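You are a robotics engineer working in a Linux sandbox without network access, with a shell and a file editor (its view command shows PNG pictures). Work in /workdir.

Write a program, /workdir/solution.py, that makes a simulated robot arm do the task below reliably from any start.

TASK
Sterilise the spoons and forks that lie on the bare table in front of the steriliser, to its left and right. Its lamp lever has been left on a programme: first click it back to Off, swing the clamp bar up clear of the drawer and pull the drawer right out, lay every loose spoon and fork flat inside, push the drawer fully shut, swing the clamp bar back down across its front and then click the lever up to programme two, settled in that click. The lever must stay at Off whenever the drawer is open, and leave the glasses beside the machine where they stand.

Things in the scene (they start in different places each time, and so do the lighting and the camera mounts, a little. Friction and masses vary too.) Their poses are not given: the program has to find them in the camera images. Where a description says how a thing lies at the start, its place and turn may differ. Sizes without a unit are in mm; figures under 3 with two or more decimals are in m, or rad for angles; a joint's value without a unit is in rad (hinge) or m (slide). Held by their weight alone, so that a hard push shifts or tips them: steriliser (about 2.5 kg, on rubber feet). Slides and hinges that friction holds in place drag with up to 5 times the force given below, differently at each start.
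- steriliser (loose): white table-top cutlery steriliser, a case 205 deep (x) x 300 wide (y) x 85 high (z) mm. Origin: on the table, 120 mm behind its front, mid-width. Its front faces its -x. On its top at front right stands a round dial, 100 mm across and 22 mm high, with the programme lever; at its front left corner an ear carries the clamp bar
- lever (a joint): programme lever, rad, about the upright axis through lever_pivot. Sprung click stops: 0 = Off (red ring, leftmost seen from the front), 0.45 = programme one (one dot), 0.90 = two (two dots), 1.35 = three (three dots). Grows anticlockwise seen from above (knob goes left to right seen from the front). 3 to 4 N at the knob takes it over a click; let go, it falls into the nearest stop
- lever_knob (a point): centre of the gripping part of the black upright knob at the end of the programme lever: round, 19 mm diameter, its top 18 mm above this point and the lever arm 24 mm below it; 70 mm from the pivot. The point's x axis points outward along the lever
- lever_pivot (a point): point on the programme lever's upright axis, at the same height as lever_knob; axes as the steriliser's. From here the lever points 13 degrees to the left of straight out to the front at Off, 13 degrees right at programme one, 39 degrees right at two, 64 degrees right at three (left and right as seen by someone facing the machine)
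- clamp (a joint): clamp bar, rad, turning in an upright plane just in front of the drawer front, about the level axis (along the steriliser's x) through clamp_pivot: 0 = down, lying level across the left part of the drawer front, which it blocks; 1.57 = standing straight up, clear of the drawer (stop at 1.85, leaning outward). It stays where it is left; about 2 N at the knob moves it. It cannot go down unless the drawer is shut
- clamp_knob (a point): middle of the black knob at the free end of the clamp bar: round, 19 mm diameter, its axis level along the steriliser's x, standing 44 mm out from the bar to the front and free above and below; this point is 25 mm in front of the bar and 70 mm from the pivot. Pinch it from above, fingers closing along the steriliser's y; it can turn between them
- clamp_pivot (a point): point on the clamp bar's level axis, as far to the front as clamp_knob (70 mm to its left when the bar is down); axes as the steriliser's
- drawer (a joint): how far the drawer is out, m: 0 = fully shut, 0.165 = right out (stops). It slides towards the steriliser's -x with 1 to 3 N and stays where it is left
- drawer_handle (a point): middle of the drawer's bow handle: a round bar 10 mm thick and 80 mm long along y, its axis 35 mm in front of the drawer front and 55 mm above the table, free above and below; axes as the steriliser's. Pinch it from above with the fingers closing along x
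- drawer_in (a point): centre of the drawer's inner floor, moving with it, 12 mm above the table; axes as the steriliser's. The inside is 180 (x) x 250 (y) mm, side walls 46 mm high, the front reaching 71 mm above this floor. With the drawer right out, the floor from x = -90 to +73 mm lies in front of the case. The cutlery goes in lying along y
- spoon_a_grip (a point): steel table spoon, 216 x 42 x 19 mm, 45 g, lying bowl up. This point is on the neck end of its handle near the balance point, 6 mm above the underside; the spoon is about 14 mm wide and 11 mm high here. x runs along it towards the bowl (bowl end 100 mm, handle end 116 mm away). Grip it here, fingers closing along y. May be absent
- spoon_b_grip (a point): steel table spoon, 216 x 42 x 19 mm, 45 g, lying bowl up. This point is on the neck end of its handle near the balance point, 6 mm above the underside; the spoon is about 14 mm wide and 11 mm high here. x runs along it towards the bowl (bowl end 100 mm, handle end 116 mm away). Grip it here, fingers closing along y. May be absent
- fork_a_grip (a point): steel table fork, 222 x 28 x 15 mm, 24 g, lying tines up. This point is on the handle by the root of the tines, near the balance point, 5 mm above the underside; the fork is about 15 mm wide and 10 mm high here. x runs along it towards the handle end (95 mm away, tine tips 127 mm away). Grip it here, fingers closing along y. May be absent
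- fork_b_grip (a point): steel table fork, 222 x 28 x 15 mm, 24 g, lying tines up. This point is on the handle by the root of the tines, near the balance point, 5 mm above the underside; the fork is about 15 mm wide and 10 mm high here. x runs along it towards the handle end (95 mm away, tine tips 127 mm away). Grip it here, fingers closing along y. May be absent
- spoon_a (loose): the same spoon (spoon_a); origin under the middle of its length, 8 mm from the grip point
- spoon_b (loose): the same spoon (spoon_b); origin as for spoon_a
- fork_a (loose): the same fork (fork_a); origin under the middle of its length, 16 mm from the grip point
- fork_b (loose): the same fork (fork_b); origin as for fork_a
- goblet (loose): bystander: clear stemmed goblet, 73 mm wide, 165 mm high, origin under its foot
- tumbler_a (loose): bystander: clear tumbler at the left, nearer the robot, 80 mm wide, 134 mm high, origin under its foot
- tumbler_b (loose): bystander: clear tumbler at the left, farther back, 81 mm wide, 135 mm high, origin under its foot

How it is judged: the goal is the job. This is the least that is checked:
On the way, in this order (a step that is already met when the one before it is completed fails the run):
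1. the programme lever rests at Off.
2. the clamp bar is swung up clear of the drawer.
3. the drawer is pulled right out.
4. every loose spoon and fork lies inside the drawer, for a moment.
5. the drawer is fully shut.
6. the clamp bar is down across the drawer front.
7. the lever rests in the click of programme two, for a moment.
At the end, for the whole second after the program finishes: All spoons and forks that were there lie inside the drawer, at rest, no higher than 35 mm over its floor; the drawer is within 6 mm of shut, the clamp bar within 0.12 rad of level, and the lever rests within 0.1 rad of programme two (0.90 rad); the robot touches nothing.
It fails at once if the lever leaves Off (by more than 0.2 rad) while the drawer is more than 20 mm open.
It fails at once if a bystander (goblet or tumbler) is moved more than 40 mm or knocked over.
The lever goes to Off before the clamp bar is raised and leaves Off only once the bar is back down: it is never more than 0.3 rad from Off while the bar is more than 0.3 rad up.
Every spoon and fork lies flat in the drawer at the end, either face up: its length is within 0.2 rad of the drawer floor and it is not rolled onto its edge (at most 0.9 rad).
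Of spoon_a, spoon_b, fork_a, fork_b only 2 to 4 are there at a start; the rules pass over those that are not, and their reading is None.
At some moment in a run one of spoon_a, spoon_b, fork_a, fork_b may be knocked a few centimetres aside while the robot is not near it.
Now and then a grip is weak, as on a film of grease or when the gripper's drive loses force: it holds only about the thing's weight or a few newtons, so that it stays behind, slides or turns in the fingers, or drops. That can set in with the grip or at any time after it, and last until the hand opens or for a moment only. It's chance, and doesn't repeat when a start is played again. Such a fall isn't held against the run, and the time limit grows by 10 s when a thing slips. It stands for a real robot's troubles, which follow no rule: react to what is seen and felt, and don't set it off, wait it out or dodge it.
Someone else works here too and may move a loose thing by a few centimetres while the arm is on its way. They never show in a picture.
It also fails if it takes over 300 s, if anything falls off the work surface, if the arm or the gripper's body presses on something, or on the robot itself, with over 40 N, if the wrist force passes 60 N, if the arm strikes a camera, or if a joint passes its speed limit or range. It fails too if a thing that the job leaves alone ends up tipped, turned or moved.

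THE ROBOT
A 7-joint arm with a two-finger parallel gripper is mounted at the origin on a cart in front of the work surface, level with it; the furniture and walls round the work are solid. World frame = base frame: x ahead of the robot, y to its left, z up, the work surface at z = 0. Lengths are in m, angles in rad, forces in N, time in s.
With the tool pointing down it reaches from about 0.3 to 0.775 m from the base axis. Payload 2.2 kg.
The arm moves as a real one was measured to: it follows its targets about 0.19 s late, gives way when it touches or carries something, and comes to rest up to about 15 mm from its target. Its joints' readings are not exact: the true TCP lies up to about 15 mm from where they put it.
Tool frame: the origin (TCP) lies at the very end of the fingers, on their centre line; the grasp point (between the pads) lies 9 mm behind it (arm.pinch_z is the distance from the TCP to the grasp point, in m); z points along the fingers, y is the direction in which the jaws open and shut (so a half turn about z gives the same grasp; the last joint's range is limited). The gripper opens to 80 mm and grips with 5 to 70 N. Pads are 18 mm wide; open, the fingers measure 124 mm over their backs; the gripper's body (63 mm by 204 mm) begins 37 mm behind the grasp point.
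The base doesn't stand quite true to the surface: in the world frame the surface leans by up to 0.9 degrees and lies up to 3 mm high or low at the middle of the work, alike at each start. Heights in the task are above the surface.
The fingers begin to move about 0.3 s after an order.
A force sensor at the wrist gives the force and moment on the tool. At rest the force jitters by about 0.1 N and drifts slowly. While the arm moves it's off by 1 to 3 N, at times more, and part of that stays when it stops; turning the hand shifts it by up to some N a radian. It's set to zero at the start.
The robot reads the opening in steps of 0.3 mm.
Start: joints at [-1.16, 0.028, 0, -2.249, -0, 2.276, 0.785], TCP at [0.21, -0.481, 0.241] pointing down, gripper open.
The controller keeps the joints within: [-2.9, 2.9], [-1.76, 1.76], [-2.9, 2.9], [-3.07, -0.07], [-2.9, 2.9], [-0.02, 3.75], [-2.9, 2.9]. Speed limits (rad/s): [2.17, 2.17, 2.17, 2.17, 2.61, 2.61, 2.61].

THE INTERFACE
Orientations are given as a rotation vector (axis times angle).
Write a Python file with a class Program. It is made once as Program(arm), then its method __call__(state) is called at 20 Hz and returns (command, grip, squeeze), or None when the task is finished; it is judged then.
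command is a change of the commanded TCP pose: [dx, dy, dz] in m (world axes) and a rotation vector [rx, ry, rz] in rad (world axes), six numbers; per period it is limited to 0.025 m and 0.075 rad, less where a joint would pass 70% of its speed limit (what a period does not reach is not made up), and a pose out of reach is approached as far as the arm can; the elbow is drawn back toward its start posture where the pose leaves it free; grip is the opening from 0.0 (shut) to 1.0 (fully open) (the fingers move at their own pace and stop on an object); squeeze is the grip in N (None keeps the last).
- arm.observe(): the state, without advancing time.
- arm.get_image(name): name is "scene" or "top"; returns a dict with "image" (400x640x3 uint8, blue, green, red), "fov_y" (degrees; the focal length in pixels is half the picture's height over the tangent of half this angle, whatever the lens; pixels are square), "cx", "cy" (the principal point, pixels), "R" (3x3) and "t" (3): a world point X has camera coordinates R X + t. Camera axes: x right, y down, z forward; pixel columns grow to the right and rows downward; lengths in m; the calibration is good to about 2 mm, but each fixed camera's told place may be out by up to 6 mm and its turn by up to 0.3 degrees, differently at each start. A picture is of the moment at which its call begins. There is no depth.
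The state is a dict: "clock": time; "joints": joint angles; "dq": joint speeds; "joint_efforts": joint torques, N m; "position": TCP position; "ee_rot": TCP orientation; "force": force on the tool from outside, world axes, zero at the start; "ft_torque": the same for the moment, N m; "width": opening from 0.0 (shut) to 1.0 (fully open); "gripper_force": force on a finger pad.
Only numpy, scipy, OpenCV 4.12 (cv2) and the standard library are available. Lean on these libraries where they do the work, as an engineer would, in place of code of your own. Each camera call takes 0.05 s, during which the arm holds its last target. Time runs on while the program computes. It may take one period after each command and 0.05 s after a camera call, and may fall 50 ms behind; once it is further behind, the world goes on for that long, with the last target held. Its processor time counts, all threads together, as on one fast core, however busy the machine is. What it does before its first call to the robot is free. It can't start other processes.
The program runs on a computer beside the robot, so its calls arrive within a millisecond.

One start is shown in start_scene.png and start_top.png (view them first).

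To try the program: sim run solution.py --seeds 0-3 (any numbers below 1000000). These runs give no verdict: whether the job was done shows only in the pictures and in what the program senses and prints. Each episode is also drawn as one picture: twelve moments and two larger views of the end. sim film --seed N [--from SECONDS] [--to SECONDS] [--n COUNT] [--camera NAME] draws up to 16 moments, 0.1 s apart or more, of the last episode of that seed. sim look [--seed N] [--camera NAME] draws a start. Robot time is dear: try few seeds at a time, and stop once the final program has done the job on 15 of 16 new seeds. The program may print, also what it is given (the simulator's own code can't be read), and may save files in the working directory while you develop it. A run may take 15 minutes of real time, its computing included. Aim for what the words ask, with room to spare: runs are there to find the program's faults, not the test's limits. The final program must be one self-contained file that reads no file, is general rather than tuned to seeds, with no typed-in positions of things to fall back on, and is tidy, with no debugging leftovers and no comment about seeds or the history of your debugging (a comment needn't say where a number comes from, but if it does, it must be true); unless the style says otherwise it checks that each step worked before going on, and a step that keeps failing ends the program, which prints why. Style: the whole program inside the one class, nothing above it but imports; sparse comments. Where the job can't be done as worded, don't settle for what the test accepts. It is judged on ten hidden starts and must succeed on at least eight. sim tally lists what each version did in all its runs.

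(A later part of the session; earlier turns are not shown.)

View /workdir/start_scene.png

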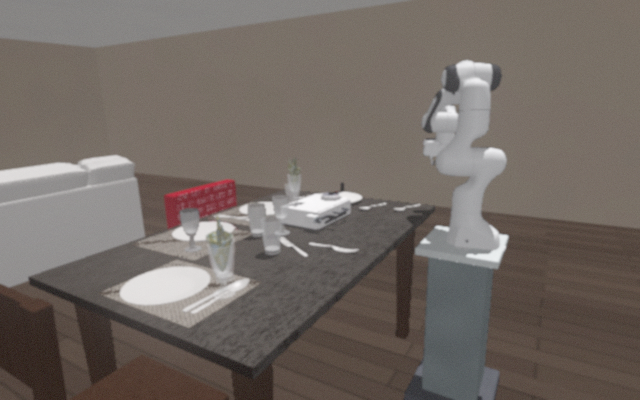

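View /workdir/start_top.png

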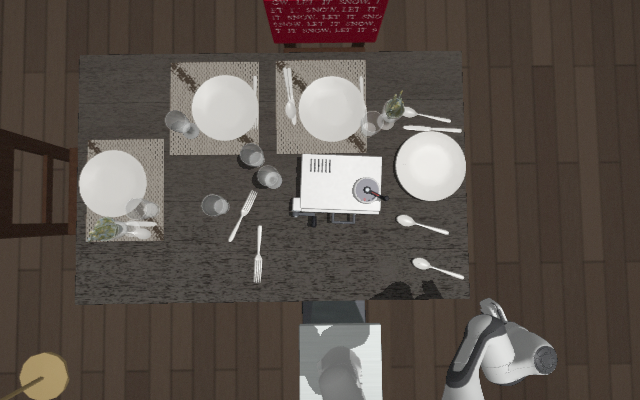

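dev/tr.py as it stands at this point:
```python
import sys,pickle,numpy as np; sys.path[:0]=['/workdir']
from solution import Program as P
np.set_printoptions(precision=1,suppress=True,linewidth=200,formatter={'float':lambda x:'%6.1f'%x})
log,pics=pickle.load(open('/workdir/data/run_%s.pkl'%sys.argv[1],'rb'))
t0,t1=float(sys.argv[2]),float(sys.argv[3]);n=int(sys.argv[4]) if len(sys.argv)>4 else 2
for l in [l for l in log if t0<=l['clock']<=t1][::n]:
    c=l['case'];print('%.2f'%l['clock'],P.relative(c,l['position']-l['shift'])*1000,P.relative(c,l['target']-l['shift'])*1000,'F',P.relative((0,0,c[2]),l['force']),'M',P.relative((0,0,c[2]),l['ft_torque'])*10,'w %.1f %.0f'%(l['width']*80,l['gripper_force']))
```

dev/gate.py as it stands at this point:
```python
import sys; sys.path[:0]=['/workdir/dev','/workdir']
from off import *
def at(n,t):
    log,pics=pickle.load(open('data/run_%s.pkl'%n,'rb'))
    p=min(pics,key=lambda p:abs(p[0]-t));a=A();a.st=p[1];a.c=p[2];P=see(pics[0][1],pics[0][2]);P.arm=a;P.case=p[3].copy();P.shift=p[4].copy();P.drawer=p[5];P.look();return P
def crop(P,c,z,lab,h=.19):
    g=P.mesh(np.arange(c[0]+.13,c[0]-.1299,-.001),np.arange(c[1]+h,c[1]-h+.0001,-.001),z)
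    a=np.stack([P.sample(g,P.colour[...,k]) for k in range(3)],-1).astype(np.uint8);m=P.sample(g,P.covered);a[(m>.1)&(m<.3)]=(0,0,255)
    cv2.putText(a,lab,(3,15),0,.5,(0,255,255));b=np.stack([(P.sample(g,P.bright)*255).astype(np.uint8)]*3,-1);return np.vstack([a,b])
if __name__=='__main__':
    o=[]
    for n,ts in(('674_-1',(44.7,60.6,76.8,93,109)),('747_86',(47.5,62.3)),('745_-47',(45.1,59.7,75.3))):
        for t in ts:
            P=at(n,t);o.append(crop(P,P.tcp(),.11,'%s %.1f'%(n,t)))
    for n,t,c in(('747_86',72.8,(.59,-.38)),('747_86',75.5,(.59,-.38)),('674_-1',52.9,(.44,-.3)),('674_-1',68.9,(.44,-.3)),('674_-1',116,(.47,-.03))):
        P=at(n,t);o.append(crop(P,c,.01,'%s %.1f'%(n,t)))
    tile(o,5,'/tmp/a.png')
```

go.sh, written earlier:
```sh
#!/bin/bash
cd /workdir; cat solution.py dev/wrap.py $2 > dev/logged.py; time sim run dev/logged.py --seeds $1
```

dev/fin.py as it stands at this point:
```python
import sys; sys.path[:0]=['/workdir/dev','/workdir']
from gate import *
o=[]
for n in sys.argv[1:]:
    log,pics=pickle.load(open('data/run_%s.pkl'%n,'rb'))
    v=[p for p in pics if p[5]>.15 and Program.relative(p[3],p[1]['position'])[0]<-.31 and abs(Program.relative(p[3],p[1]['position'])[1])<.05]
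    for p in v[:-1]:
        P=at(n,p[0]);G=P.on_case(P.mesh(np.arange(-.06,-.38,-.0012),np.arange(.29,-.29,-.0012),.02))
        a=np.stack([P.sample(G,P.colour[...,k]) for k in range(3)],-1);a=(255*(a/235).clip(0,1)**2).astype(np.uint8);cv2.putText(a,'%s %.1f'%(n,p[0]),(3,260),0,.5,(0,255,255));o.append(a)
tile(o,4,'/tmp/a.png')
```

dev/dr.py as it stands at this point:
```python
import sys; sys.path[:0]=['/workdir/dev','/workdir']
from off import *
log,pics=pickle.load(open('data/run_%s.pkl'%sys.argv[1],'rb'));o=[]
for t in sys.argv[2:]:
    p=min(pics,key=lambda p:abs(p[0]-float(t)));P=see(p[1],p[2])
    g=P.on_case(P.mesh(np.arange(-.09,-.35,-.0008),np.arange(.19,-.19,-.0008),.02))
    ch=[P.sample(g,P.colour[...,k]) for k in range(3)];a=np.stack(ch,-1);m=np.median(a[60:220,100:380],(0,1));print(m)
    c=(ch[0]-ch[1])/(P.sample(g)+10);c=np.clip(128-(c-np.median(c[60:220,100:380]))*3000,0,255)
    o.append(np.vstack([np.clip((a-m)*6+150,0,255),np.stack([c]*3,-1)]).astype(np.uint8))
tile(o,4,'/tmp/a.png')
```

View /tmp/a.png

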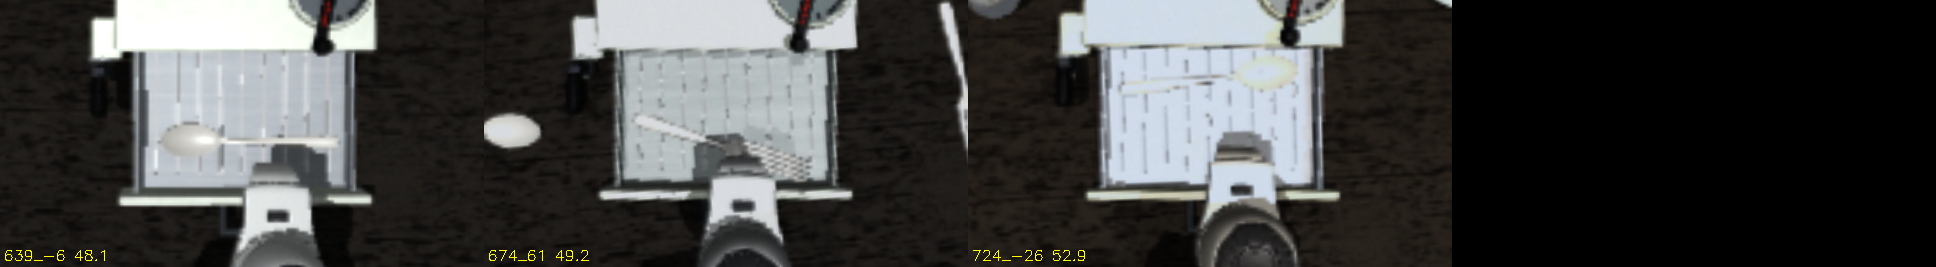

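```bash
cd /workdir; cat > dev/inj2.py <<'E'


_L = Program
class Program(_L):
    force_open = None
    fired = ()
    where = ''
    def once(s, k):
        if k in s.fired: return False
        s.fired += (k,); s.say('INJECT ' + k); return True
    def place(s, plan):
        s.where = 'place'; r = yield from super().place(plan); s.where = ''; s.force_open = None; return r
    def set_drawer(s, goal):
        if goal == 0:
            s.look(); raise s.Failure('test over')
        yield from super().set_drawer(goal)
    def find_held(s, plan):
        r = super().find_held(plan)
        if s.name.startswith('664') and s.loaded == 1 and s.once('misplace'):
            plan['along'] += 0.03; return r[0] + 0.03, r[1], r[2]
        if s.name.startswith('724') and s.loaded == 1 and s.once('putback'): return r[0], r[1], False
        return r
    def __call__(s, st):
        r = super().__call__(st)
        if r is None: return r
        x, y, z = s.in_case(s.aimed()); n = s.name[:3]
        if s.where == 'place':
            if n == '639' and z > .1 and abs(y) < .245 and s.once('wall'): s.force_open = 6
            if n == '639' and s.loaded == 1 and z > .1 and 0 < y < .255 and s.once('wall2'): s.force_open = 6
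            if n == '674' and z > .1 and abs(y) < .283 and s.state['clock'] - s.seen_at < 1 and s.once('wall-out'): s.force_open = 6
            if n == '724' and z > .09 and s.once('table'): s.force_open = 6
        if s.force_open:
            s.force_open -= 1
            return r[0], 0.35, r[2]
        return r
E
dev/go.sh 0,5,7,8 dev/inj2.py 2>&1; sed -i 's/v\[:-1\]/v[1:]/; s/p\[5\]>.15 and //' dev/fin.py; python3 dev/fin.py 639_-6 664_102 674_61 724_-26
```

View /tmp/a.png

```text
seed 0: ran (81.17 s, 1.37 s of it while the program computed)
  peaks (forces smoothed over 0.04 s; joint_speed as a share of its limit): {'wrist_N': 10.71, 'joint_speed': 0.62}; upsets: ['spoon_a knocked at 64.2 s']
  printed:
    [  0.0 s] lever at 0.91 rad, 2 pieces on the table
    [ 14.1 s] lever at 0.01 rad
    [ 30.2 s] clamp bar at 1.58 rad
    [ 37.2 s] drawer 166 mm out
    [ 45.7 s] INJECT wall
    [ 47.1 s] the piece has slipped out by the drawer
    [ 57.9 s] INJECT wall2
    [ 60.1 s] spoon lost with the fingertips 44 mm above the table
    [ 76.4 s] spoon let go with the fingertips 44 mm above the table
    [ 79.8 s] giving up: test over
    log 639_-6 wall 192 looks 17 14
seed 5: ran (71.59 s, 1.29 s of it while the program computed)
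  peaks (forces smoothed over 0.04 s; joint_speed as a share of its limit): {'wrist_N': 9.05, 'joint_speed': 0.64}
  printed:
    [  0.0 s] lever at 0.43 rad, 2 pieces on the table
    [ 13.7 s] lever at -0.01 rad
    [ 29.6 s] clamp bar at 1.62 rad
    [ 36.7 s] drawer 164 mm out
    [ 49.9 s] fork let go with the fingertips 44 mm above the table
    [ 62.7 s] INJECT misplace
    [ 66.7 s] fork let go with the fingertips 44 mm above the table
    [ 70.2 s] giving up: test over
    log 664_102 wall 177 looks 14 17
seed 7: ran (92.03 s, 1.78 s of it while the program computed)
  peaks (forces smoothed over 0.04 s; joint_speed as a share of its limit): {'wrist_N': 10.58, 'joint_speed': 0.61}; upsets: ['fork_a knocked at 33.3 s']
  printed:
    [  0.0 s] lever at 0.89 rad, 3 pieces on the table
    [ 14.5 s] lever at 0.00 rad
    [ 30.4 s] clamp bar at 1.62 rad
    [ 37.9 s] drawer 165 mm out
    [ 45.6 s] INJECT wall-out
    [ 47.1 s] the piece has slipped out by the drawer
    [ 59.8 s] fork let go with the fingertips 44 mm above the table
    [ 73.7 s] fork let go with the fingertips 44 mm above the table
    [ 86.9 s] spoon let go with the fingertips 44 mm above the table
    [ 90.7 s] giving up: test over
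    log 674_61 wall 230 looks 20 25
seed 8: ran (101.26 s, 1.66 s of it while the program computed)
  peaks (forces smoothed over 0.04 s; joint_speed as a share of its limit): {'wrist_N': 9.22, 'joint_speed': 0.63}; upsets: ['fork_a knocked at 17.2 s', 'spoon_a was moved 16 mm at 39.2 s']
  printed:
    [  0.0 s] lever at 0.45 rad, 2 pieces on the table
    [ 13.7 s] lever at 0.00 rad
    [ 30.0 s] clamp bar at 1.60 rad
    [ 37.3 s] drawer 165 mm out
    [ 44.5 s] INJECT table
    [ 45.7 s] the piece has slipped out
    [ 60.0 s] spoon let go with the fingertips 44 mm above the table
    [ 71.8 s] INJECT putback
    [ 71.8 s] the piece does not sit in the fingers as it should
    [ 96.3 s] fork let go with the fingertips 44 mm above the table
    [ 99.9 s] giving up: test over
    log 724_-26 wall 291 looks 20 36
seed 0 drawn, picture: /workdir/pics/film_34_0.png
seed 5 drawn, picture: /workdir/pics/film_34_5.png
seed 7 drawn, picture: /workdir/pics/film_34_7.png
seed 8 drawn, picture: /workdir/pics/film_34_8.png
4 run

real	5m10.571s
user	0m0.041s
sys	0m0.004s
```

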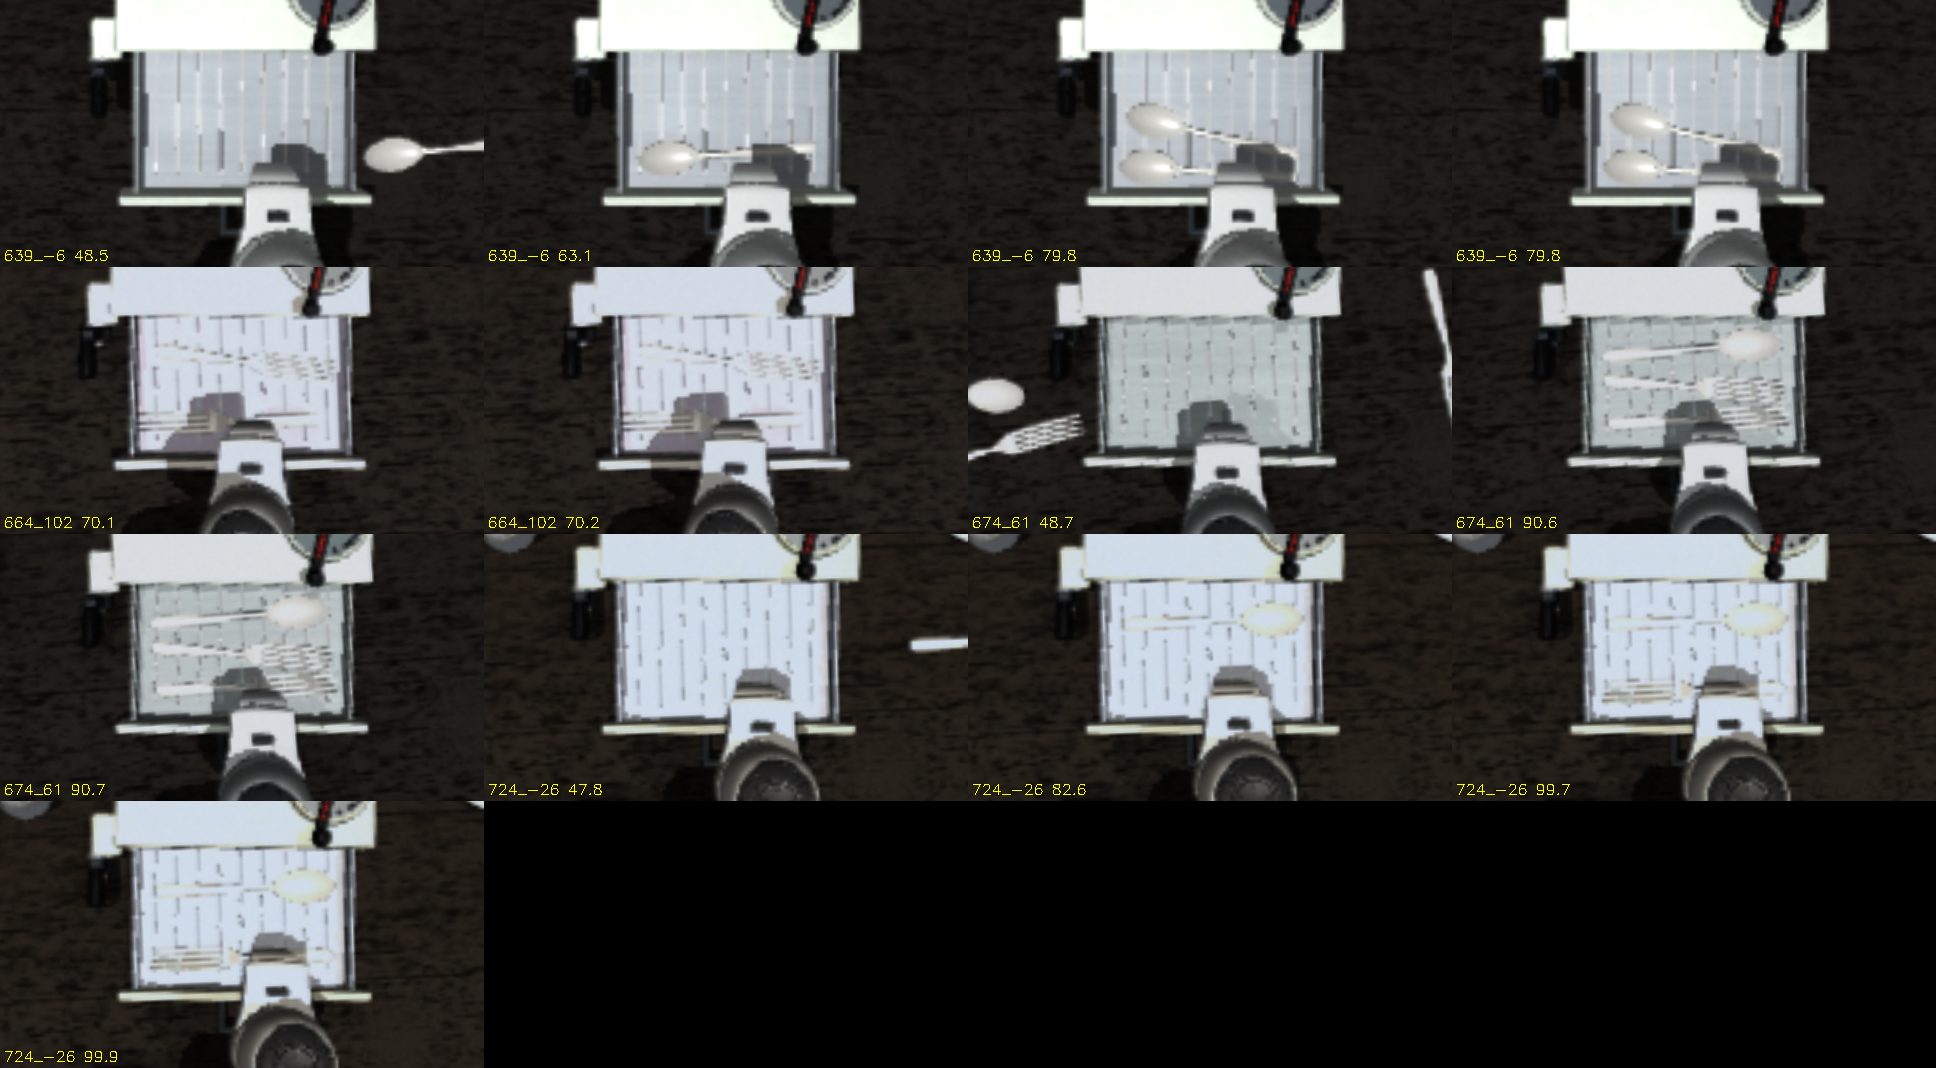

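```bash
cd /workdir; python3 dev/tr.py 664_102 65.3 67.3 2; echo; python3 dev/tr.py 664_102 48.4 50.2 3
cat > dev/wl.py <<'E'
import sys; sys.path[:0]=['/workdir/dev','/workdir']
from gate import *
import os
o=[]
for f in sorted(glob.glob('data/run_*')):
    n=f[9:-4];log,pics=pickle.load(open(f,'rb'))
    v=[p for p in pics if p[5]>.15 and Program.relative(p[3],p[1]['position'])[0]<-.31 and abs(Program.relative(p[3],p[1]['position'])[1])<.05]
    for p in v[-1:]:
        P=at(n,p[0])
        for s in(1,-1):
            G=P.on_case(P.mesh(np.arange(-.12,-.29,-.0004),s*np.arange(.105,.1449,.0004),.058));a=np.stack([P.sample(G,P.colour[...,k]) for k in range(3)],-1).astype(np.uint8);a[::8,50]=(0,0,255);a[:,:2]=0
            cv2.putText(a,n[:3],(3,20),0,.5,(0,0,255));o.append(a)
    # moments on the way down
    T=[l for l in log if l['case'] is not None and l['width']<.2 and l['width']>.04 and l['opening']==0]
    runs=[];cur=[]
    for l in log:
        x,y,z=Program.relative(l['case'],l['position']-l['shift'])
        if -.255<x<-.15 and abs(y)<.07 and .04<z<.1 and .04<l['width']<.2 and l['opening']==0 and l['gripper_force']>35:cur.append((z,Program.relative((0,0,l['case'][2]),l['ft_torque'])[0]))
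        elif cur:
            c=np.array(cur);cur=[]
            if len(c)>8:runs.append(round(float(np.abs(c[:,1]-c[0,1]).max()),3))
    print(n,runs)
tile(o,16,'/tmp/a.png')
E
python3 dev/wl.py
```

View /tmp/a.png

```text
65.32 [-244.7    8.6   84.8] [-241.6   11.8   69.8] F [   0.1   -1.6   -0.3] M [  -1.0   -0.4    0.5] w 7.3 40
65.42 [-244.6    8.9   80.7] [-241.7   11.6   64.8] F [   0.9   -1.1    0.4] M [  -1.0   -0.3    0.5] w 7.3 40
65.52 [-244.8    8.7   75.8] [-241.8   11.4   59.8] F [   0.3   -1.3   -0.2] M [  -1.1   -0.1    0.5] w 7.3 40
65.62 [-245.0    8.4   70.6] [-241.8   11.3   54.8] F [  -0.1   -1.1    0.2] M [  -1.1    0.0    0.4] w 7.3 40
65.72 [-245.1    8.1   65.4] [-241.8   11.2   49.8] F [  -0.3   -1.8   -0.4] M [  -1.2   -0.1    0.4] w 7.3 40
65.82 [-245.1    7.9   60.3] [-241.8   11.2   44.8] F [   0.4   -0.9   -0.2] M [  -1.0   -0.3    0.5] w 7.3 40
65.92 [-245.1    7.9   55.4] [-241.8   11.3   42.0] F [   0.1   -1.1    0.1] M [  -1.2    0.0    0.5] w 7.3 40
66.02 [-245.1    7.9   50.5] [-241.8   11.3   42.0] F [   0.1   -1.4   -0.2] M [  -1.0   -0.1    0.4] w 7.3 40
66.12 [-245.2    8.1   46.5] [-241.8   11.3   42.0] F [   0.1   -1.1   -0.1] M [  -0.9    0.1    0.4] w 7.3 40
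66.22 [-244.9    8.2   44.5] [-241.8   11.2   41.3] F [  -0.1   -1.3    0.2] M [  -0.8    0.1    0.5] w 7.3 40
66.32 [-244.3    8.2   44.2] [-242.0   11.2   40.7] F [   0.4   -1.5    0.4] M [  -0.7   -0.1    0.6] w 7.3 40
66.42 [-243.8    8.1   44.3] [-242.3   11.1   40.1] F [   0.3   -1.3    0.7] M [  -0.6   -0.1    0.6] w 7.3 40
66.52 [-243.6    8.1   44.2] [-242.7   11.1   39.5] F [   0.0   -1.2    0.4] M [  -0.4    0.0    0.5] w 7.3 40
66.62 [-243.6    8.1   44.0] [-243.1   11.1   39.0] F [   0.2   -1.4    0.5] M [  -0.3    0.0    0.5] w 7.3 40
66.72 [-243.5    8.1   43.6] [-243.5    8.2   43.6] F [   0.3   -1.5    0.6] M [  -0.2   -0.1    0.6] w 7.3 40
66.82 [-243.5    8.1   43.2] [-243.5    8.2   43.6] F [   0.1   -1.2    0.3] M [   0.1   -0.1    0.4] w 7.3 40
66.92 [-243.3    7.4   43.2] [-243.5    8.2   43.6] F [   0.1   -1.1    0.5] M [   0.0   -0.1    0.5] w 7.3 40
67.02 [-243.0    6.3   43.1] [-243.5    8.2   43.6] F [   0.2   -1.5    0.4] M [  -0.3    0.0    0.5] w 7.3 40
67.12 [-242.8    5.7   43.1] [-243.5    8.2   43.6] F [   0.3   -1.5   -0.2] M [  -1.0   -0.2    0.5] w 13.3 0
67.22 [-242.9    5.8   43.0] [-243.5    8.2   43.6] F [  -0.0   -1.2   -0.1] M [  -0.9    0.0    0.4] w 20.1 0

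48.43 [-163.9   33.8   89.2] [-158.7   37.2   77.3] F [   0.2   -1.4    0.1] M [  -0.8   -0.2    0.5] w 9.6 39
48.58 [-162.8   34.2   86.0] [-158.7   37.1   69.8] F [   0.2   -1.1    0.6] M [  -0.7   -0.1    0.4] w 9.6 39
48.73 [-162.8   34.2   78.9] [-158.8   37.0   62.3] F [   0.3   -1.2   -0.3] M [  -0.6   -0.2    0.4] w 9.6 39
48.88 [-163.1   34.0   70.7] [-158.8   37.0   54.8] F [  -0.0   -1.5   -0.4] M [  -0.9   -0.1    0.5] w 9.6 39
49.03 [-163.2   34.0   62.8] [-158.7   37.0   47.3] F [  -0.1   -0.9   -0.3] M [  -0.7   -0.2    0.5] w 9.6 39
49.18 [-163.1   34.0   55.4] [-158.7   37.0   42.0] F [   0.4   -0.7    0.1] M [  -0.8   -0.2    0.5] w 9.6 39
49.33 [-163.0   34.0   48.4] [-158.7   37.0   42.0] F [  -0.0   -1.2   -0.2] M [  -0.8   -0.1    0.4] w 9.6 39
49.48 [-162.8   34.1   44.6] [-158.8   36.9   41.2] F [   0.1   -1.3   -0.3] M [  -0.9   -0.1    0.5] w 9.6 39
49.63 [-162.3   34.4   44.2] [-159.0   36.8   40.4] F [   0.0   -1.3   -0.2] M [  -0.8   -0.1    0.5] w 9.6 39
49.78 [-162.1   34.6   44.2] [-159.4   36.6   39.5] F [  -0.1   -1.3    0.0] M [  -0.9   -0.0    0.4] w 9.6 39
49.93 [-162.2   34.7   43.6] [-162.1   34.8   43.6] F [   0.1   -1.5    0.3] M [  -0.9   -0.0    0.4] w 9.6 39
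50.08 [-162.3   34.5   43.1] [-162.1   34.8   43.6] F [   0.3   -1.1    0.2] M [  -0.8   -0.3    0.5] w 9.6 39
639_-6 [0.025]
664_102 [0.026, 0.087]
674_-1 [0.017, 0.022, 0.029]
674_61 [0.02, 0.023, 0.011]
680_101 [0.026, 0.016]
702_82 [0.03, 0.038, 0.034]
724_-26 [0.009, 0.02]
745_-47 [0.149, 0.014, 0.011]
747_86 [0.014, 0.022, 0.029, 0.013]
```

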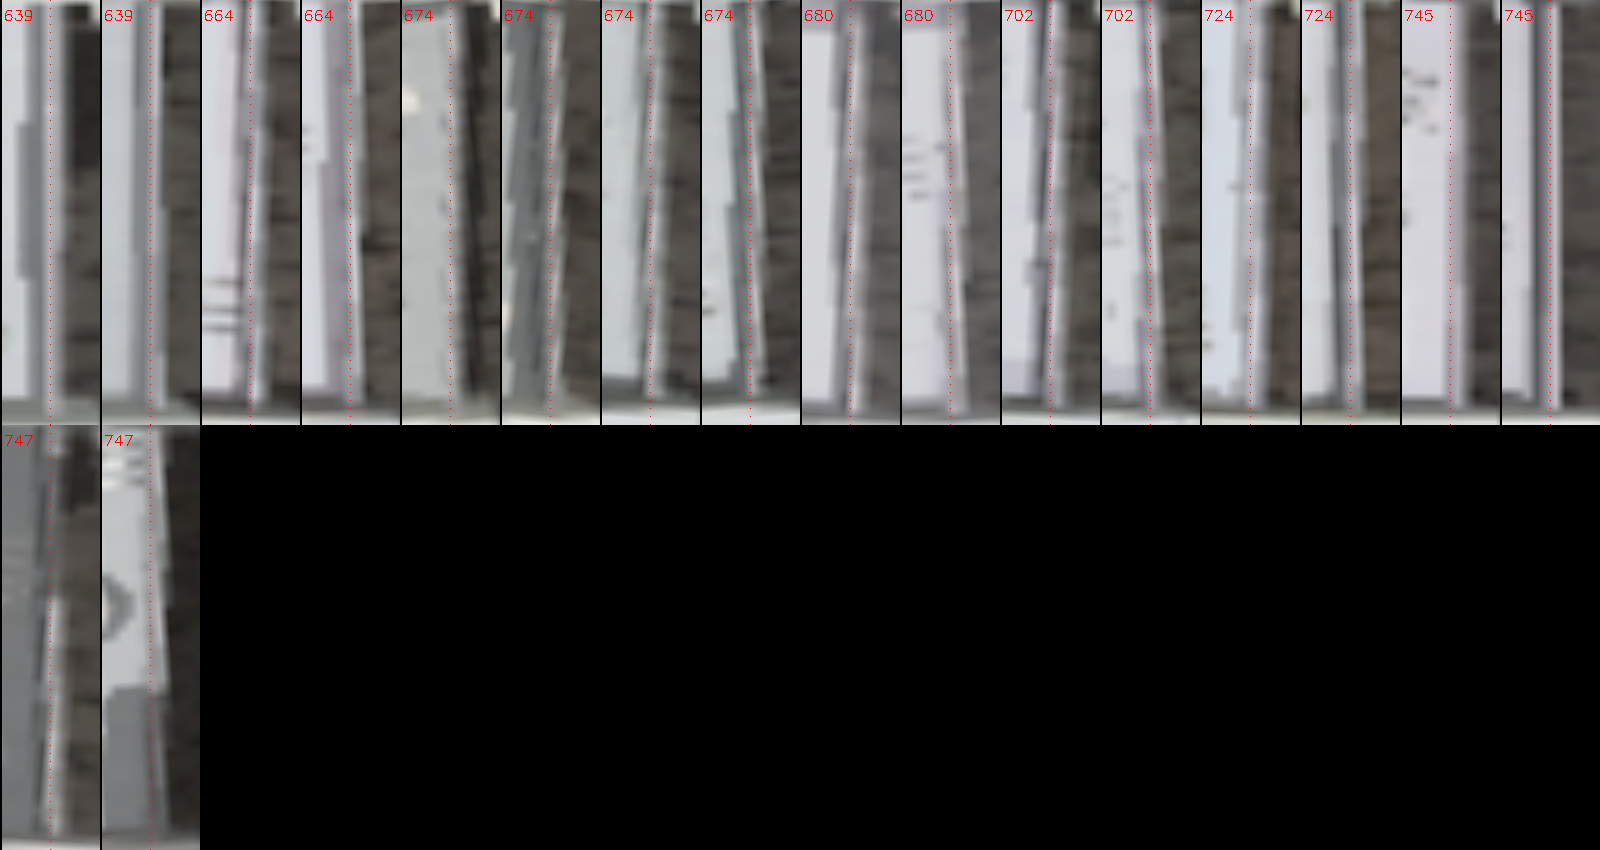

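```bash
cd /workdir && cat -n solution.py | sed -n 1,480p
```

```bash
cd /workdir && cat -n solution.py | sed -n 480,1000p
```

```bash
cd /workdir && sim tally; cat dev/inj2.py; cat dev/go.sh; cat dev/wrap.py
```

```text
     1	import itertools
     2	
     3	import cv2
     4	import numpy as np
     5	from scipy.fft import irfft2, rfft2
     6	from scipy.ndimage import map_coordinates, uniform_filter1d
     7	from scipy.optimize import least_squares, minimize
     8	from scipy.spatial.transform import Rotation
     9	
    10	
    11	class Program:
    12	    """Loads and starts the steriliser.
    13	
    14	    Plans are made in the world as the top camera sees it, heights above the table.
    15	    `shift` turns such a point into the arm's own readings: its x and y come from
    16	    watching the round cap on the wrist, its z from touch.
    17	    """
    18	
    19	    DT = 0.05
    20	    JAW = 0.08
    21	    CELL = 0.004
    22	    PINCH = 0.011  # the hand leans about a point this far behind its fingertips
    23	    SAFE_Z = 0.19
    24	    CARRY_Z = 0.11
    25	    RELEASE_Z = 0.042  # the gripper's body is longer than the drawer's opening and stops it here
    26	    CAP, CAP_RADIUS = (0.0905, 0.073, 0.0035, 1), 0.034
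    27	
    28	    # The arm: links (a, d, twist in quarter turns), speed limits, and balls (link, centre, radius) that cover it.
    29	    LINKS = ((0, 0.333, 0), (0, 0, -1), (0, 0.316, 1), (0.0825, 0, 1), (-0.0825, 0.384, -1), (0, 0, 1), (0.088, 0, 1))
    30	    SPEEDS = np.array([2.17] * 4 + [2.61] * 3)
    31	    BALLS = ([(3, (0, 0, z), 0.075) for z in (-0.05, 0, 0.05)]
    32	             + [(3, (-0.08, 0.08, 0), 0.07), (4, (0, 0, -0.22), 0.065), (4, (0, 0.04, -0.16), 0.06),
    33	                (4, (0, 0.08, -0.1), 0.045), (4, (0, 0.085, -0.05), 0.05), (4, (0, 0.08, 0), 0.058),
    34	                (4, (0, 0, 0), 0.06), (5, (0.05, 0, 0), 0.06), (6, (0.042, 0.042, 0.075), 0.045)]
    35	             + [(6, (0, 0, z), 0.052) for z in (-0.05, 0, 0.05, 0.1)]
    36	             + [(6, (y, y, 0.14), 0.036) for y in (-0.057, -0.028, 0.028, 0.053)])
    37	
    38	    # The steriliser, in its own frame.
    39	    TOP = 0.085
    40	    LEVER_PIVOT = np.array([-0.045, -0.095, 0.138])
    41	    LEVER_OFF = np.radians(180 - 13)
    42	    PROGRAMME_TWO = 0.9
    43	    CLAMP_PIVOT = np.array([-0.171, 0.165, 0.055])
    44	    CLAMP_UP = 1.62
    45	    CLAMP_LOW = 0.4  # below this the top camera cannot tell the bar's angle well
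    46	    CRANK = 0.07
    47	    HANDLE = np.array([-0.1665, -0.015, 0.055])
    48	    FRONT = -0.132
    49	    STROKE = 0.165
    50	    WALL, WALL_TOP = 0.125, 0.058
    51	    LANES = (-0.245, -0.163)
    52	
    53	    # Outline (mm from the middle towards the head, mm wide) and grip point (m from the middle).
    54	    CUTLERY = {
    55	        "spoon": dict(at=(-108, -102, -92, -50, 0, 28, 35, 45, 58, 72, 88, 100, 108),
    56	                      wide=(4, 15, 18, 15, 8, 7, 13, 29, 38, 42, 34, 22, 4), grip=0.008),
    57	        "fork": dict(at=(-111, -106, -98, -50, -5, 2, 18, 80, 111),
    58	                     wide=(5, 15, 17, 13, 7, 10, 28, 27, 22), grip=-0.016),
    59	    }
    60	
    61	    class Failure(Exception):
    62	        pass
    63	
    64	    def __init__(self, arm):
    65	        self.arm = arm
    66	        self.steps = None
    67	        self.shift = np.zeros(3)
    68	        self.trim = np.zeros(3)
    69	        self.opening, self.squeeze = self.JAW, 20.0
    70	        self.case = None
    71	        self.drawer = 0.0
    72	        self.glasses = []
    73	        self.plates = None
    74	        self.doubted = None
    75	        self.regripping = False
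    76	        self.loaded = 0
    77	        cv2.setNumThreads(1)
    78	        self.table = self.mesh(0.12 + self.CELL * np.arange(200), -0.72 + self.CELL * np.arange(384), 0.008)
    79	        self.angles = np.linspace(-np.pi, np.pi, 90, endpoint=False)
    80	        self.filters = self.handle_filters()
    81	        self.templates = {kind: self.template(kind) for kind in self.CUTLERY}
    82	
    83	    def __call__(self, state):
    84	        self.state = state
    85	        if self.steps is None:
    86	            self.target = np.array(state["position"], float)
    87	            self.turn = Rotation.from_rotvec(state["ee_rot"])
    88	            self.yaw, self.lean = self.turn.as_euler("xyz")[2], 0.0
    89	            self.steps = self.job()
    90	        try:
    91	            return next(self.steps)
    92	        except StopIteration:
    93	            return None
    94	        except self.Failure as why:
    95	            self.say(f"giving up: {why}")
    96	            return None
    97	
    98	    def say(self, text):
    99	        print(f"[{self.state['clock']:5.1f} s] {text}")
   100	
   101	    # ------------------------------------------------------------------ the job
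   102	
   103	    def job(self):
   104	        self.look()
   105	        start, pieces = self.case[:2], self.find_cutlery()
   106	        self.find_glasses(pieces)
   107	        lever, clamp = self.lever_angle(), self.clamp_angle()
   108	        self.say(f"lever at {lever:.2f} rad, {len(pieces)} pieces on the table")
   109	        yield from self.feel_height()
   110	        yield from self.set_lever(lever, 0.0, self.over(self.clamp_point(0.0), 0.15), self.plan_stroke(0.0, self.CLAMP_UP)[0])
   111	        yield from self.set_clamp(clamp if clamp > self.CLAMP_LOW else 0.0, self.CLAMP_UP)
   112	        yield from self.set_drawer(self.STROKE)
   113	        yield from self.load(sum(piece["match"] > 0.8 for piece in pieces))
   114	        yield from self.set_drawer(0.0)
   115	        yield from self.set_clamp(max(self.clamp_angle(), 1.3), 0.0)
   116	        yield from self.set_lever(0.0, self.PROGRAMME_TWO, (-0.2, 0.02, self.SAFE_Z))
   117	        self.say(f"done; the steriliser has moved {round(np.linalg.norm(self.case[:2] - start) * 1000)} mm")
   118	
   119	    @staticmethod
   120	    def over(point, z):
   121	        return np.array([point[0], point[1], z])
   122	
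   123	    def feel_height(self):
   124	        self.opening = 0.0
   125	        spot = (-0.085, 0.01)
   126	        for _ in range(3):
   127	            yield from self.hover((*spot, 0.135), 0.0)
   128	            if not (yield from self.descend(self.on_case((*spot, self.TOP - 0.025)), 0.045, 0.025)):
   129	                if abs(self.tcp()[2] - self.TOP) < 0.022:
   130	                    self.shift[2] += self.tcp()[2] - self.TOP
   131	                    return
   132	            yield from self.rise(0.135)
   133	        raise self.Failure("cannot feel the top of the steriliser")
   134	
   135	    def lever_point(self, angle):
   136	        return self.LEVER_PIVOT + (*(self.CRANK * self.unit(self.LEVER_OFF + angle)), -0.010)
   137	
   138	    def set_lever(self, angle, goal, viewpoint, lean=0.0):
   139	        for _ in range(4):
   140	            self.opening = 0.045
   141	            facing = self.LEVER_OFF - np.pi
   142	            yield from self.hover(self.over(self.lever_point(angle), 0.178), facing + angle)
   143	            if (yield from self.pinch(self.lever_point(angle), 0.019, 12)):
   144	                way = np.sign(goal - angle) / self.CRANK
   145	                yield from self.follow(lambda s: self.lever_point(angle + way * s), abs(goal - angle) * self.CRANK, 0.05, twist=way)
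   146	            yield from self.let_go(0.04)
   147	            yield from self.rise(0.17)
   148	            yield from self.hover(viewpoint, 0.0, lean)
   149	            angle = self.lever_angle()
   150	            self.say(f"lever at {angle:.2f} rad")
   151	            if abs(angle - goal) < 0.15:
   152	                return
   153	        raise self.Failure("the lever does not reach its click")
   154	
   155	    def clamp_point(self, angle):
   156	        return self.CLAMP_PIVOT + (0, -self.CRANK * np.cos(angle), self.CRANK * np.sin(angle) - self.PINCH)
   157	
   158	    def set_clamp(self, angle, goal):
   159	        for _ in range(4):
   160	            if goal > 0 or angle > self.CLAMP_LOW:
   161	                angle = yield from self.turn_clamp(angle, goal)
   162	            if goal == 0 and angle <= self.CLAMP_LOW and (yield from self.press_clamp()):
   163	                return
   164	            yield from self.rise(0.15)
   165	            yield from self.hover(self.handle_view(), np.pi / 2)
   166	            angle = self.clamp_angle()
   167	            self.say(f"clamp bar at {angle:.2f} rad")
   168	            if goal > 0 and angle > 1.48:
   169	                return
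   170	            if angle <= self.CLAMP_LOW:
   171	                yield from self.hover(self.over(self.clamp_point(0.0), 0.15), 0.0)
   172	                if goal > 0 and (yield from self.press_clamp()):
   173	                    angle = 0.0
   174	        raise self.Failure("the clamp bar does not go where it should")
   175	
   176	    def turn_clamp(self, angle, goal):
   177	        """Pushing a stiff bar would slide the whole machine, so the hand turns with it, stroke by stroke."""
   178	        self.opening = 0.054
   179	        lean, end = self.plan_stroke(angle, goal)
   180	        yield from self.hover(self.over(self.clamp_point(angle), 0.15 if angle < 0.5 else 0.165), 0.0, lean)
   181	        for strokes_left in (3, 2, 1, 0):
   182	            held = yield from self.pinch(self.clamp_point(angle), 0.019, 60)
   183	            if held:
   184	                angle, held = yield from self.swing(angle, end)
   185	            if not held or abs(end - goal) < 0.08 or not strokes_left:
   186	                yield from self.let_go(0.04)
   187	                return angle
   188	            yield from self.let_go(0.054)
   189	            lean, end = self.plan_stroke(angle, goal)
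   190	            yield from self.glide([(self.on_case(self.clamp_point(angle)), self.yaw, lean, 0.1)])
   191	
   192	    def swing(self, start, end):
   193	        """Turn the gripped bar, giving way to any net force. Returns its angle and whether it kept up."""
   194	        offset, give = self.tcp() - self.on_case(self.clamp_point(start)), np.zeros(3)
   195	        lean, grip = self.lean, self.gap()
   196	        ticks = np.arange(-3, abs(end - start) / 0.42 / self.DT + 9)
   197	        angles = start + np.sign(end - start) * np.clip(ticks * self.DT * 0.42, 0, abs(end - start) + 0.04)
   198	        for angle in uniform_filter1d(angles, 7, mode="nearest"):
   199	            give = np.clip(give + 0.003 * self.DT * (self.force() - self.rest), -0.012, 0.012)
   200	            yield self.aim(self.on_case(self.clamp_point(angle)) + offset + give, lean=lean + angle - start)
   201	            if abs(self.gap() - grip) > 0.004:
   202	                break
   203	        _, y, z = self.in_case(self.tcp() - offset) + (0, 0, self.PINCH) - self.CLAMP_PIVOT
   204	        reached = np.arctan2(z, -y)
   205	        return reached, abs(self.gap() - grip) <= 0.004 and abs(reached - end) < 0.15
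   206	
   207	    def press_clamp(self):
   208	        """Press the knob home with shut fingers, and feel how high it stands."""
   209	        top = self.CLAMP_PIVOT[2] + 0.0095
   210	        spot = self.on_case(self.over(self.clamp_point(0.0), top - 0.012))
   211	        yield from self.rise(top + 0.02)
   212	        yield from self.glide([(self.over(spot, top + 0.036), self.yaw, 0.0, 0.1)])
   213	        yield from self.close(20)
   214	        touched = not (yield from self.descend(spot, 0.035, 0.025, guard=13))
   215	        height = self.tcp()[2] - top
   216	        self.say(f"clamp knob felt {round(height * 1000)} mm above level")
   217	        yield from self.rise(0.11)
   218	        return touched and height < 0.005
   219	
   220	    def handle_view(self):
   221	        return self.over(self.HANDLE - (self.drawer, 0, 0), 0.14)
   222	
   223	    def set_drawer(self, goal):
   224	        nudge = 0.0
   225	        for _ in range(5):
   226	            self.opening = 0.022
   227	            yield from self.hover(self.handle_view(), np.pi / 2)
   228	            handle = self.HANDLE + (nudge - self.drawer, 0, -0.006)
   229	            if (yield from self.pinch(handle, 0.010, 30)):
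   230	                way = np.sign(self.drawer - goal)
   231	                yield from self.follow(lambda s: handle + (way * s, 0, 0), abs(goal - self.drawer) + 0.003, 0.09, drawer=True)
   232	            else:
   233	                # One finger has to find the narrow slot behind the handle: it met the front, or else the bar.
   234	                nudge += -0.003 if (self.force() - self.rest)[:2] @ self.unit(self.case[2]) < -1 else 0.003
   235	            yield from self.let_go(0.018)
   236	            yield from self.rise(0.14)
   237	            yield from self.pause(0.3)
   238	            self.look()
   239	            self.drawer = self.drawer_opening()
   240	            self.say(f"drawer {round(self.drawer * 1000)} mm out")
   241	            if abs(self.drawer - goal) < (0.005 if goal else 0.0035):
   242	                return
   243	        raise self.Failure("the drawer does not go where it should")
   244	
   245	    def load(self, count):
   246	        lanes, free = list(enumerate(np.linspace(*self.LANES, max(count, 2)))), []
   247	        smooth = True
   248	        for _ in range(count + 8):
   249	            pieces = self.find_cutlery() if smooth else []
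   250	            if not pieces:
   251	                yield from self.hover(self.handle_view(), np.pi / 2)
   252	                astride = self.find_astride()
   253	                if astride:
   254	                    yield from self.draw_in(*astride)
   255	                    smooth = False
   256	                    continue
   257	                pieces = self.find_cutlery()
   258	            self.drawer_shift = self.shift.copy()
   259	            if not pieces and self.loaded >= count:
   260	                return
   261	            if not pieces:
   262	                pieces = yield from self.search()
   263	            self.find_glasses(pieces)
   264	            free = free or list(lanes)
   265	            plan = self.plan_pick(pieces, free)
   266	            smooth = (yield from self.pick(plan)) and (yield from self.place(plan))
   267	            if smooth:
   268	                free.remove(plan["lane"])
   269	                yield from self.pause(0.2)
   270	                self.look()
   271	        raise self.Failure("cannot get all the cutlery into the drawer")
   272	
   273	    def search(self):
   274	        """Step aside to see what the arm was hiding."""
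   275	        for y in (-0.31, 0.31):
   276	            yield from self.hover((-0.25, y, self.SAFE_Z), 0.0)
   277	            pieces = self.find_cutlery()
   278	            if pieces:
   279	                return pieces
   280	        raise self.Failure("a piece is neither on the table nor known to be in the drawer")
   281	
   282	    def pick(self, plan):
   283	        self.opening = plan["opening"]
   284	        spot = plan["spot"]
   285	        yield from self.travel(np.r_[spot, 0.13], plan["yaw"])
   286	        yield from self.pause(0.3)
   287	        self.look()
   288	        if not self.still_there(plan["piece"]):
   289	            self.say("the piece has moved")
   290	            return False
   291	        touched = not (yield from self.descend(np.r_[spot, -0.025], 0.048, 0.025))
   292	        yield from self.relax()
   293	        yield from self.close(40)
   294	        if touched and 0.003 < self.gap() < 0.032:
   295	            return True
   296	        self.say("missed the piece")
   297	        yield from self.let_go(plan["opening"])
   298	        yield from self.rise(0.1)
   299	        return False
   300	
   301	    def place(self, plan):
   302	        """Check how the piece sits in the hand over the dark table, then lower it into its lane."""
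   303	        lane, path = plan["lane"][1], self.plan_carry(plan)
   304	        yield from self.run(path)
   305	        yield from self.pause(0.35)
   306	        self.look()
   307	        if self.gap() < 0.003:
   308	            self.say("the piece has slipped out")
   309	            return False
   310	        along, skew, level = self.find_held(plan)
   311	        y = plan["head"] * along
   312	        self.regripping = not level or abs(along - plan["along"]) > (0.035 if self.regripping else 0.015)
   313	        if self.regripping:
   314	            self.say("the piece does not sit in the fingers as it should")
   315	            yield from self.put_back(path)
   316	            return False
   317	        while lane > self.LANES[0] and self.drop_room(lane, y) < 0.002:
   318	            lane -= 0.005
   319	        self.shift, yaw = self.drawer_shift.copy(), self.case[2] + plan["drop"] * np.pi / 2 - skew
   320	        stops = (self.in_case(plan["gate"]) * (1, 0.75, 1), (self.LANES[0], y, self.CARRY_Z), (lane, y, self.CARRY_Z))
   321	        yield from self.glide([(self.on_case(stop), yaw, 0.0, 0.3) for stop in stops])
   322	        yield from self.pause(0.2)
   323	        self.loaded += 1
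   324	        if self.gap() < 0.003:
   325	            self.say("the piece has slipped out by the drawer")
   326	            return False
   327	        free_way = yield from self.descend(self.on_case((lane, y, self.RELEASE_Z)), 0.047, 0.05)
   328	        held = self.gap() > 0.003
   329	        self.say(f"{plan['piece']['kind']} {'let go' if held else 'lost'} with the fingertips {round(self.tcp()[2] * 1000)} mm above the table")
   330	        yield from self.let_go(self.gap() + 0.014)
   331	        yield from self.rise(0.125)
   332	        return free_way and held
   333	
   334	    def put_back(self, path):
   335	        """Retrace the way with a light grip at the end, so that a hanging piece can turn and lie down."""
   336	        back = path[path[:, 2] > 0.1][::-1]
   337	        yield from self.run(back)
   338	        self.squeeze = 6.0
   339	        yield from self.descend(self.over(back[-1], -0.02), 0.11, 0.035)
   340	        yield from self.let_go(self.gap() + 0.016)
   341	        yield from self.rise(0.1)
   342	
   343	    def draw_in(self, x, side, overhang):
   344	        """Grip a piece that lies across a side wall of the drawer and draw it inside."""
   345	        self.say(f"a piece sticks out {round(overhang * 1000)} mm over the drawer's wall")
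   346	        y = side * (self.WALL - 0.02)
   347	        if self.drop_room(x, y, 0.047) < 0:
   348	            raise self.Failure("a piece lies across the drawer's wall, out of the gripper's reach")
   349	        self.opening = float(np.clip(2 * (x - self.FRONT + self.drawer - 0.039), 0.026, 0.05))
   350	        yield from self.hover((x, y, 0.14), np.pi / 2)
   351	        yield from self.descend(self.on_case((x, y, 0.045)), 0.047, 0.04)
   352	        yield from self.close(15)
   353	        if self.gap() > 0.003:
   354	            inside = (np.clip(x, *self.LANES), y - side * (overhang + 0.016))
   355	            yield from self.glide([(self.on_case((x, y, 0.052)), self.yaw, 0.0, 0.05),
   356	                                   (self.on_case((*inside, 0.052)), self.yaw, 0.0, 0.05)])
   357	            yield from self.descend(self.on_case((*inside, self.RELEASE_Z)), 0.02, 0.04)
   358	        yield from self.let_go(self.gap() + 0.014)
   359	        yield from self.rise(0.14)
   360	        yield from self.pause(0.2)
   361	        self.look()
   362	
   363	    # ------------------------------------------------------------------ planning
   364	
   365	    def plan_stroke(self, angle, goal):
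   366	        """The lean to grip the clamp knob with, and the angle that one turn of the hand takes it to."""
   367	        def fits(a, lean):
   368	            points = self.posed((*self.on_case(self.clamp_point(a)), self.case[2], lean), self.hand(0.054))
   369	            return lean >= -min(0.55, 0.21 + 0.5 * a) and (lean <= 0.2 or self.glass_gap(points).min() > 0.01)
   370	
   371	        leans = sorted(np.linspace(-0.55, 0.5, 22), key=abs)
   372	        starts = [lean for lean in leans if fits(angle, lean)]
   373	        for end in np.linspace(goal, angle, 33):
   374	            turn = end - angle
   375	            for lean in sorted(starts, key=lambda lean: abs(lean + turn / 2)):
   376	                if lean + turn <= 0.5 and fits(end, lean + turn):
   377	                    return lean, end
   378	
   379	    def plan_pick(self, pieces, lanes):
   380	        piece = min(pieces, key=lambda p: np.linalg.norm(p["centre"] - self.on_case((-0.2, 0, 0))[:2]))
   381	        plan = self.plan_grip(piece, [p for p in pieces if p is not piece])
   382	        side = np.sign(self.in_case(plan["spot"])[1])
   383	        # On the right the forearm would hide a piece held square to the drawer.
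   384	        gate, gate_turn = self.on_case((self.LANES[0], side * 0.29, self.CARRY_Z)), -0.65 * (side < 0)
   385	        if self.glass_gap(self.posed((*gate, self.case[2] + np.pi / 2, 0.0), self.hand(0.0))).min() < 0.02:
   386	            gate[2] += 0.03
   387	
   388	        # Heads should alternate from lane to lane; of the ways to do that, turn the wrist least.
   389	        ways = []
   390	        for lane, half_turns, drop in itertools.product(lanes, range(-2, 3), (1, -1)):
   391	            yaw, drop_yaw = plan["angle"] + half_turns * np.pi, self.case[2] + drop * np.pi / 2
   392	            head = drop * (-1) ** abs(half_turns)
   393	            stops = ((plan["spot"], yaw), (gate, drop_yaw + gate_turn), (self.on_case((lane[1], 0.04, 0)), drop_yaw))
   394	            if all(-1.8 < heading - np.arctan2(at[1], at[0]) < 3.35 for at, heading in stops):
   395	                cost = abs(drop_yaw + gate_turn - yaw) + 0.5 * abs(yaw - self.yaw) + 10 * (head != (-1) ** lane[0])
   396	                cost += 1000 * max(0.006 - self.drop_room(lane[1], head * plan["along"]), 0)
   397	                ways.append((cost, dict(lane=lane, yaw=yaw, drop=drop, head=head, gate_yaw=drop_yaw + gate_turn)))
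   398	        return dict(plan, piece=piece, gate=gate, clutter=self.find_clutter(piece), **min(ways, key=lambda way: way[0])[1])
   399	
   400	    def plan_grip(self, piece, others):
   401	        """The grip nearest to the ideal one that leaves room for the whole hand."""
   402	        grips = itertools.product((0, 0.01, -0.01, -0.02, -0.03, -0.04), (0, 0.01, -0.01, 0.018, -0.018),
   403	                                  (0, 0.15, -0.15, 0.3, -0.3), (0.065, 0.05, 0.036, 0.026))
   404	        grips = sorted((abs(slide) + abs(aside) + 0.1 * abs(twist) + 0.2 * (0.065 - opening), slide, aside, twist, opening)
   405	                       for slide, aside, twist, opening in grips if opening / 2 - abs(aside) > 0.0125 + 0.01 * abs(twist))
   406	        best = np.inf, None
   407	        for cost, slide, aside, twist, opening in grips:
   408	            if cost >= best[0]:
   409	                break
   410	            along = self.CUTLERY[piece["kind"]]["grip"] + slide
   411	            spot, angle = self.placed((*piece["centre"], piece["angle"]), (along, aside)), piece["angle"] + twist
   412	            room = self.clearance(self.posed((*spot, 0.0, angle, 0.0), self.hand(opening)), others)
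   413	            reach = np.hypot(*spot)
   414	            cost += 3 * max(0.016 - room, 0) + 6 * max(0.006 - room, 0) + 2 * max(reach - 0.765, 0.3 - reach, 0)
   415	            if cost < best[0]:
   416	                best = cost, dict(spot=spot, angle=angle, opening=opening, along=along)
   417	        return best[1]
   418	
   419	    def drop_room(self, x, y, z=RELEASE_Z):
   420	        """Room between the gripper's body and the dial, lever and clamp bar, with the fingers in the drawer."""
   421	        points = self.posed((x, y, z, np.pi / 2, 0.0), self.hand(0.0))
   422	        points = points[points[:, 2] > z + 0.04]
   423	        dial = np.maximum(np.hypot(*(points[:, :2] - self.LEVER_PIVOT[:2]).T) - 0.05, points[:, 2] - 0.118)
   424	        knob = np.maximum(np.hypot(*(points[:, :2] - self.lever_point(0.0)[:2]).T) - 0.011, points[:, 2] - 0.158)
   425	        clamp = np.maximum(0.152 - points[:, 1], -0.19 - points[:, 0])
   426	        return min(dial.min(), knob.min(), clamp.min())
   427	
   428	    def plan_carry(self, plan):
   429	        """The lowest clear path to the gate beside the drawer."""
   430	        here, yaw, gate, gate_yaw = self.aimed(), self.yaw, plan["gate"], plan["gate_yaw"]
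   431	        outline = [(x, y, 0) for x in np.linspace(-0.11, 0.11, 9) for y in (-0.012, 0.012)]
   432	        outline = self.placed((*(plan["spot"] - plan["along"] * self.unit(plan["angle"])), plan["angle"]), outline)
   433	        shape = np.r_[self.relative((*plan["spot"], yaw), outline), self.hand(0.01)]
   434	
   435	        # A piece that lies under the rim of a plate is drawn out from under it first.
   436	        if self.plate_gap(outline).min() < 0.002:
   437	            ways_out = [np.r_[0.015 * self.unit(a), 0.001] for a in np.arange(0, 6.2, 0.4)]
   438	            here = here + max(ways_out, key=lambda way: self.plate_gap(outline + way).min())
   439	
   440	        options = []
   441	        for z, early in ((gate[2], True), (gate[2], False), (self.SAFE_Z, True)):
   442	            path = self.trajectory([(here, yaw, 0.0, 0.05), (self.over(here, 0.04), yaw, 0.0, 0.1), (self.over(here, z), yaw, 0.0, 0.18),
   443	                                    (self.over(gate, z), gate_yaw if early else yaw, 0.0, 0.25),
   444	                                    (self.over(gate, z), gate_yaw, 0.0, 0.2), (gate, gate_yaw, 0.0, 0.2)])
   445	            swept = np.concatenate([self.posed(pose, shape) for pose in path[::2] if pose[2] > 0.1])
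   446	            options.append((min(self.clearance(swept), 0.013) - 0.001 * len(options), path))
   447	            if options[-1][0] > 0.0105:
   448	                break
   449	        return max(options, key=lambda option: option[0])[1]
   450	
   451	    def plate_gap(self, points):
   452	        cells = (points[:, :2] - self.table[0, 0, :2]).T / self.CELL
   453	        return map_coordinates(self.plates, cells, order=1, mode="nearest")
   454	
   455	    def hand(self, opening):
   456	        """Points on the fingers, the gripper's body and the wrist, from the fingertips up."""
   457	        body = [(x, y, 0.046) for x in (-0.03, 0, 0.03) for y in np.linspace(-0.102, 0.102, 13)]
   458	        ends = [(x, y, 0.11) for x in (-0.03, 0.03) for y in (-0.102, 0.102)]
   459	        fingers = [(x, s * (opening / 2 + back), h) for x in (-0.009, 0.009) for s in (1, -1)
   460	                   for back, h in ((0, 0), (0.012, 0), (0.023, 0.03))]
   461	        wrist = [(*(0.046 * self.unit(a)), 0.11) for a in np.linspace(0, 2 * np.pi, 12, endpoint=False)]
   462	        return np.array(body + ends + fingers + wrist)
   463	
   464	    def posed(self, pose, points):
   465	        """Points of the hand, for a pose (x, y, z, yaw, lean)."""
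   466	        pinch = np.array([0, 0, self.PINCH])
   467	        return Rotation.from_euler("xz", (-pose[4], pose[3])).apply(points - pinch) + pinch + pose[:3]
   468	
   469	    def glass_gap(self, points):
   470	        apart = [np.hypot(*(points[:, :2] - glass).T) - 0.042 for glass in self.glasses]
   471	        return np.maximum(np.min(apart or [1.0], 0), points[:, 2] - 0.167)
   472	
   473	    def clearance(self, points, pieces=()):
   474	        """Least distance from the points to the glasses, the plates, the steriliser and the given pieces."""
   475	        gaps = [self.glass_gap(points)]
   476	        gaps.append(np.maximum(self.plate_gap(points), points[:, 2] - 0.028))
   477	        local = self.in_case(points)
   478	        front = self.FRONT - self.drawer
   479	        boxes = [((self.FRONT, -0.15, -1), (0.085, 0.15, self.TOP)),
   480	                 ((front, -0.135, -1), (self.FRONT, 0.135, self.WALL_TOP)),
```

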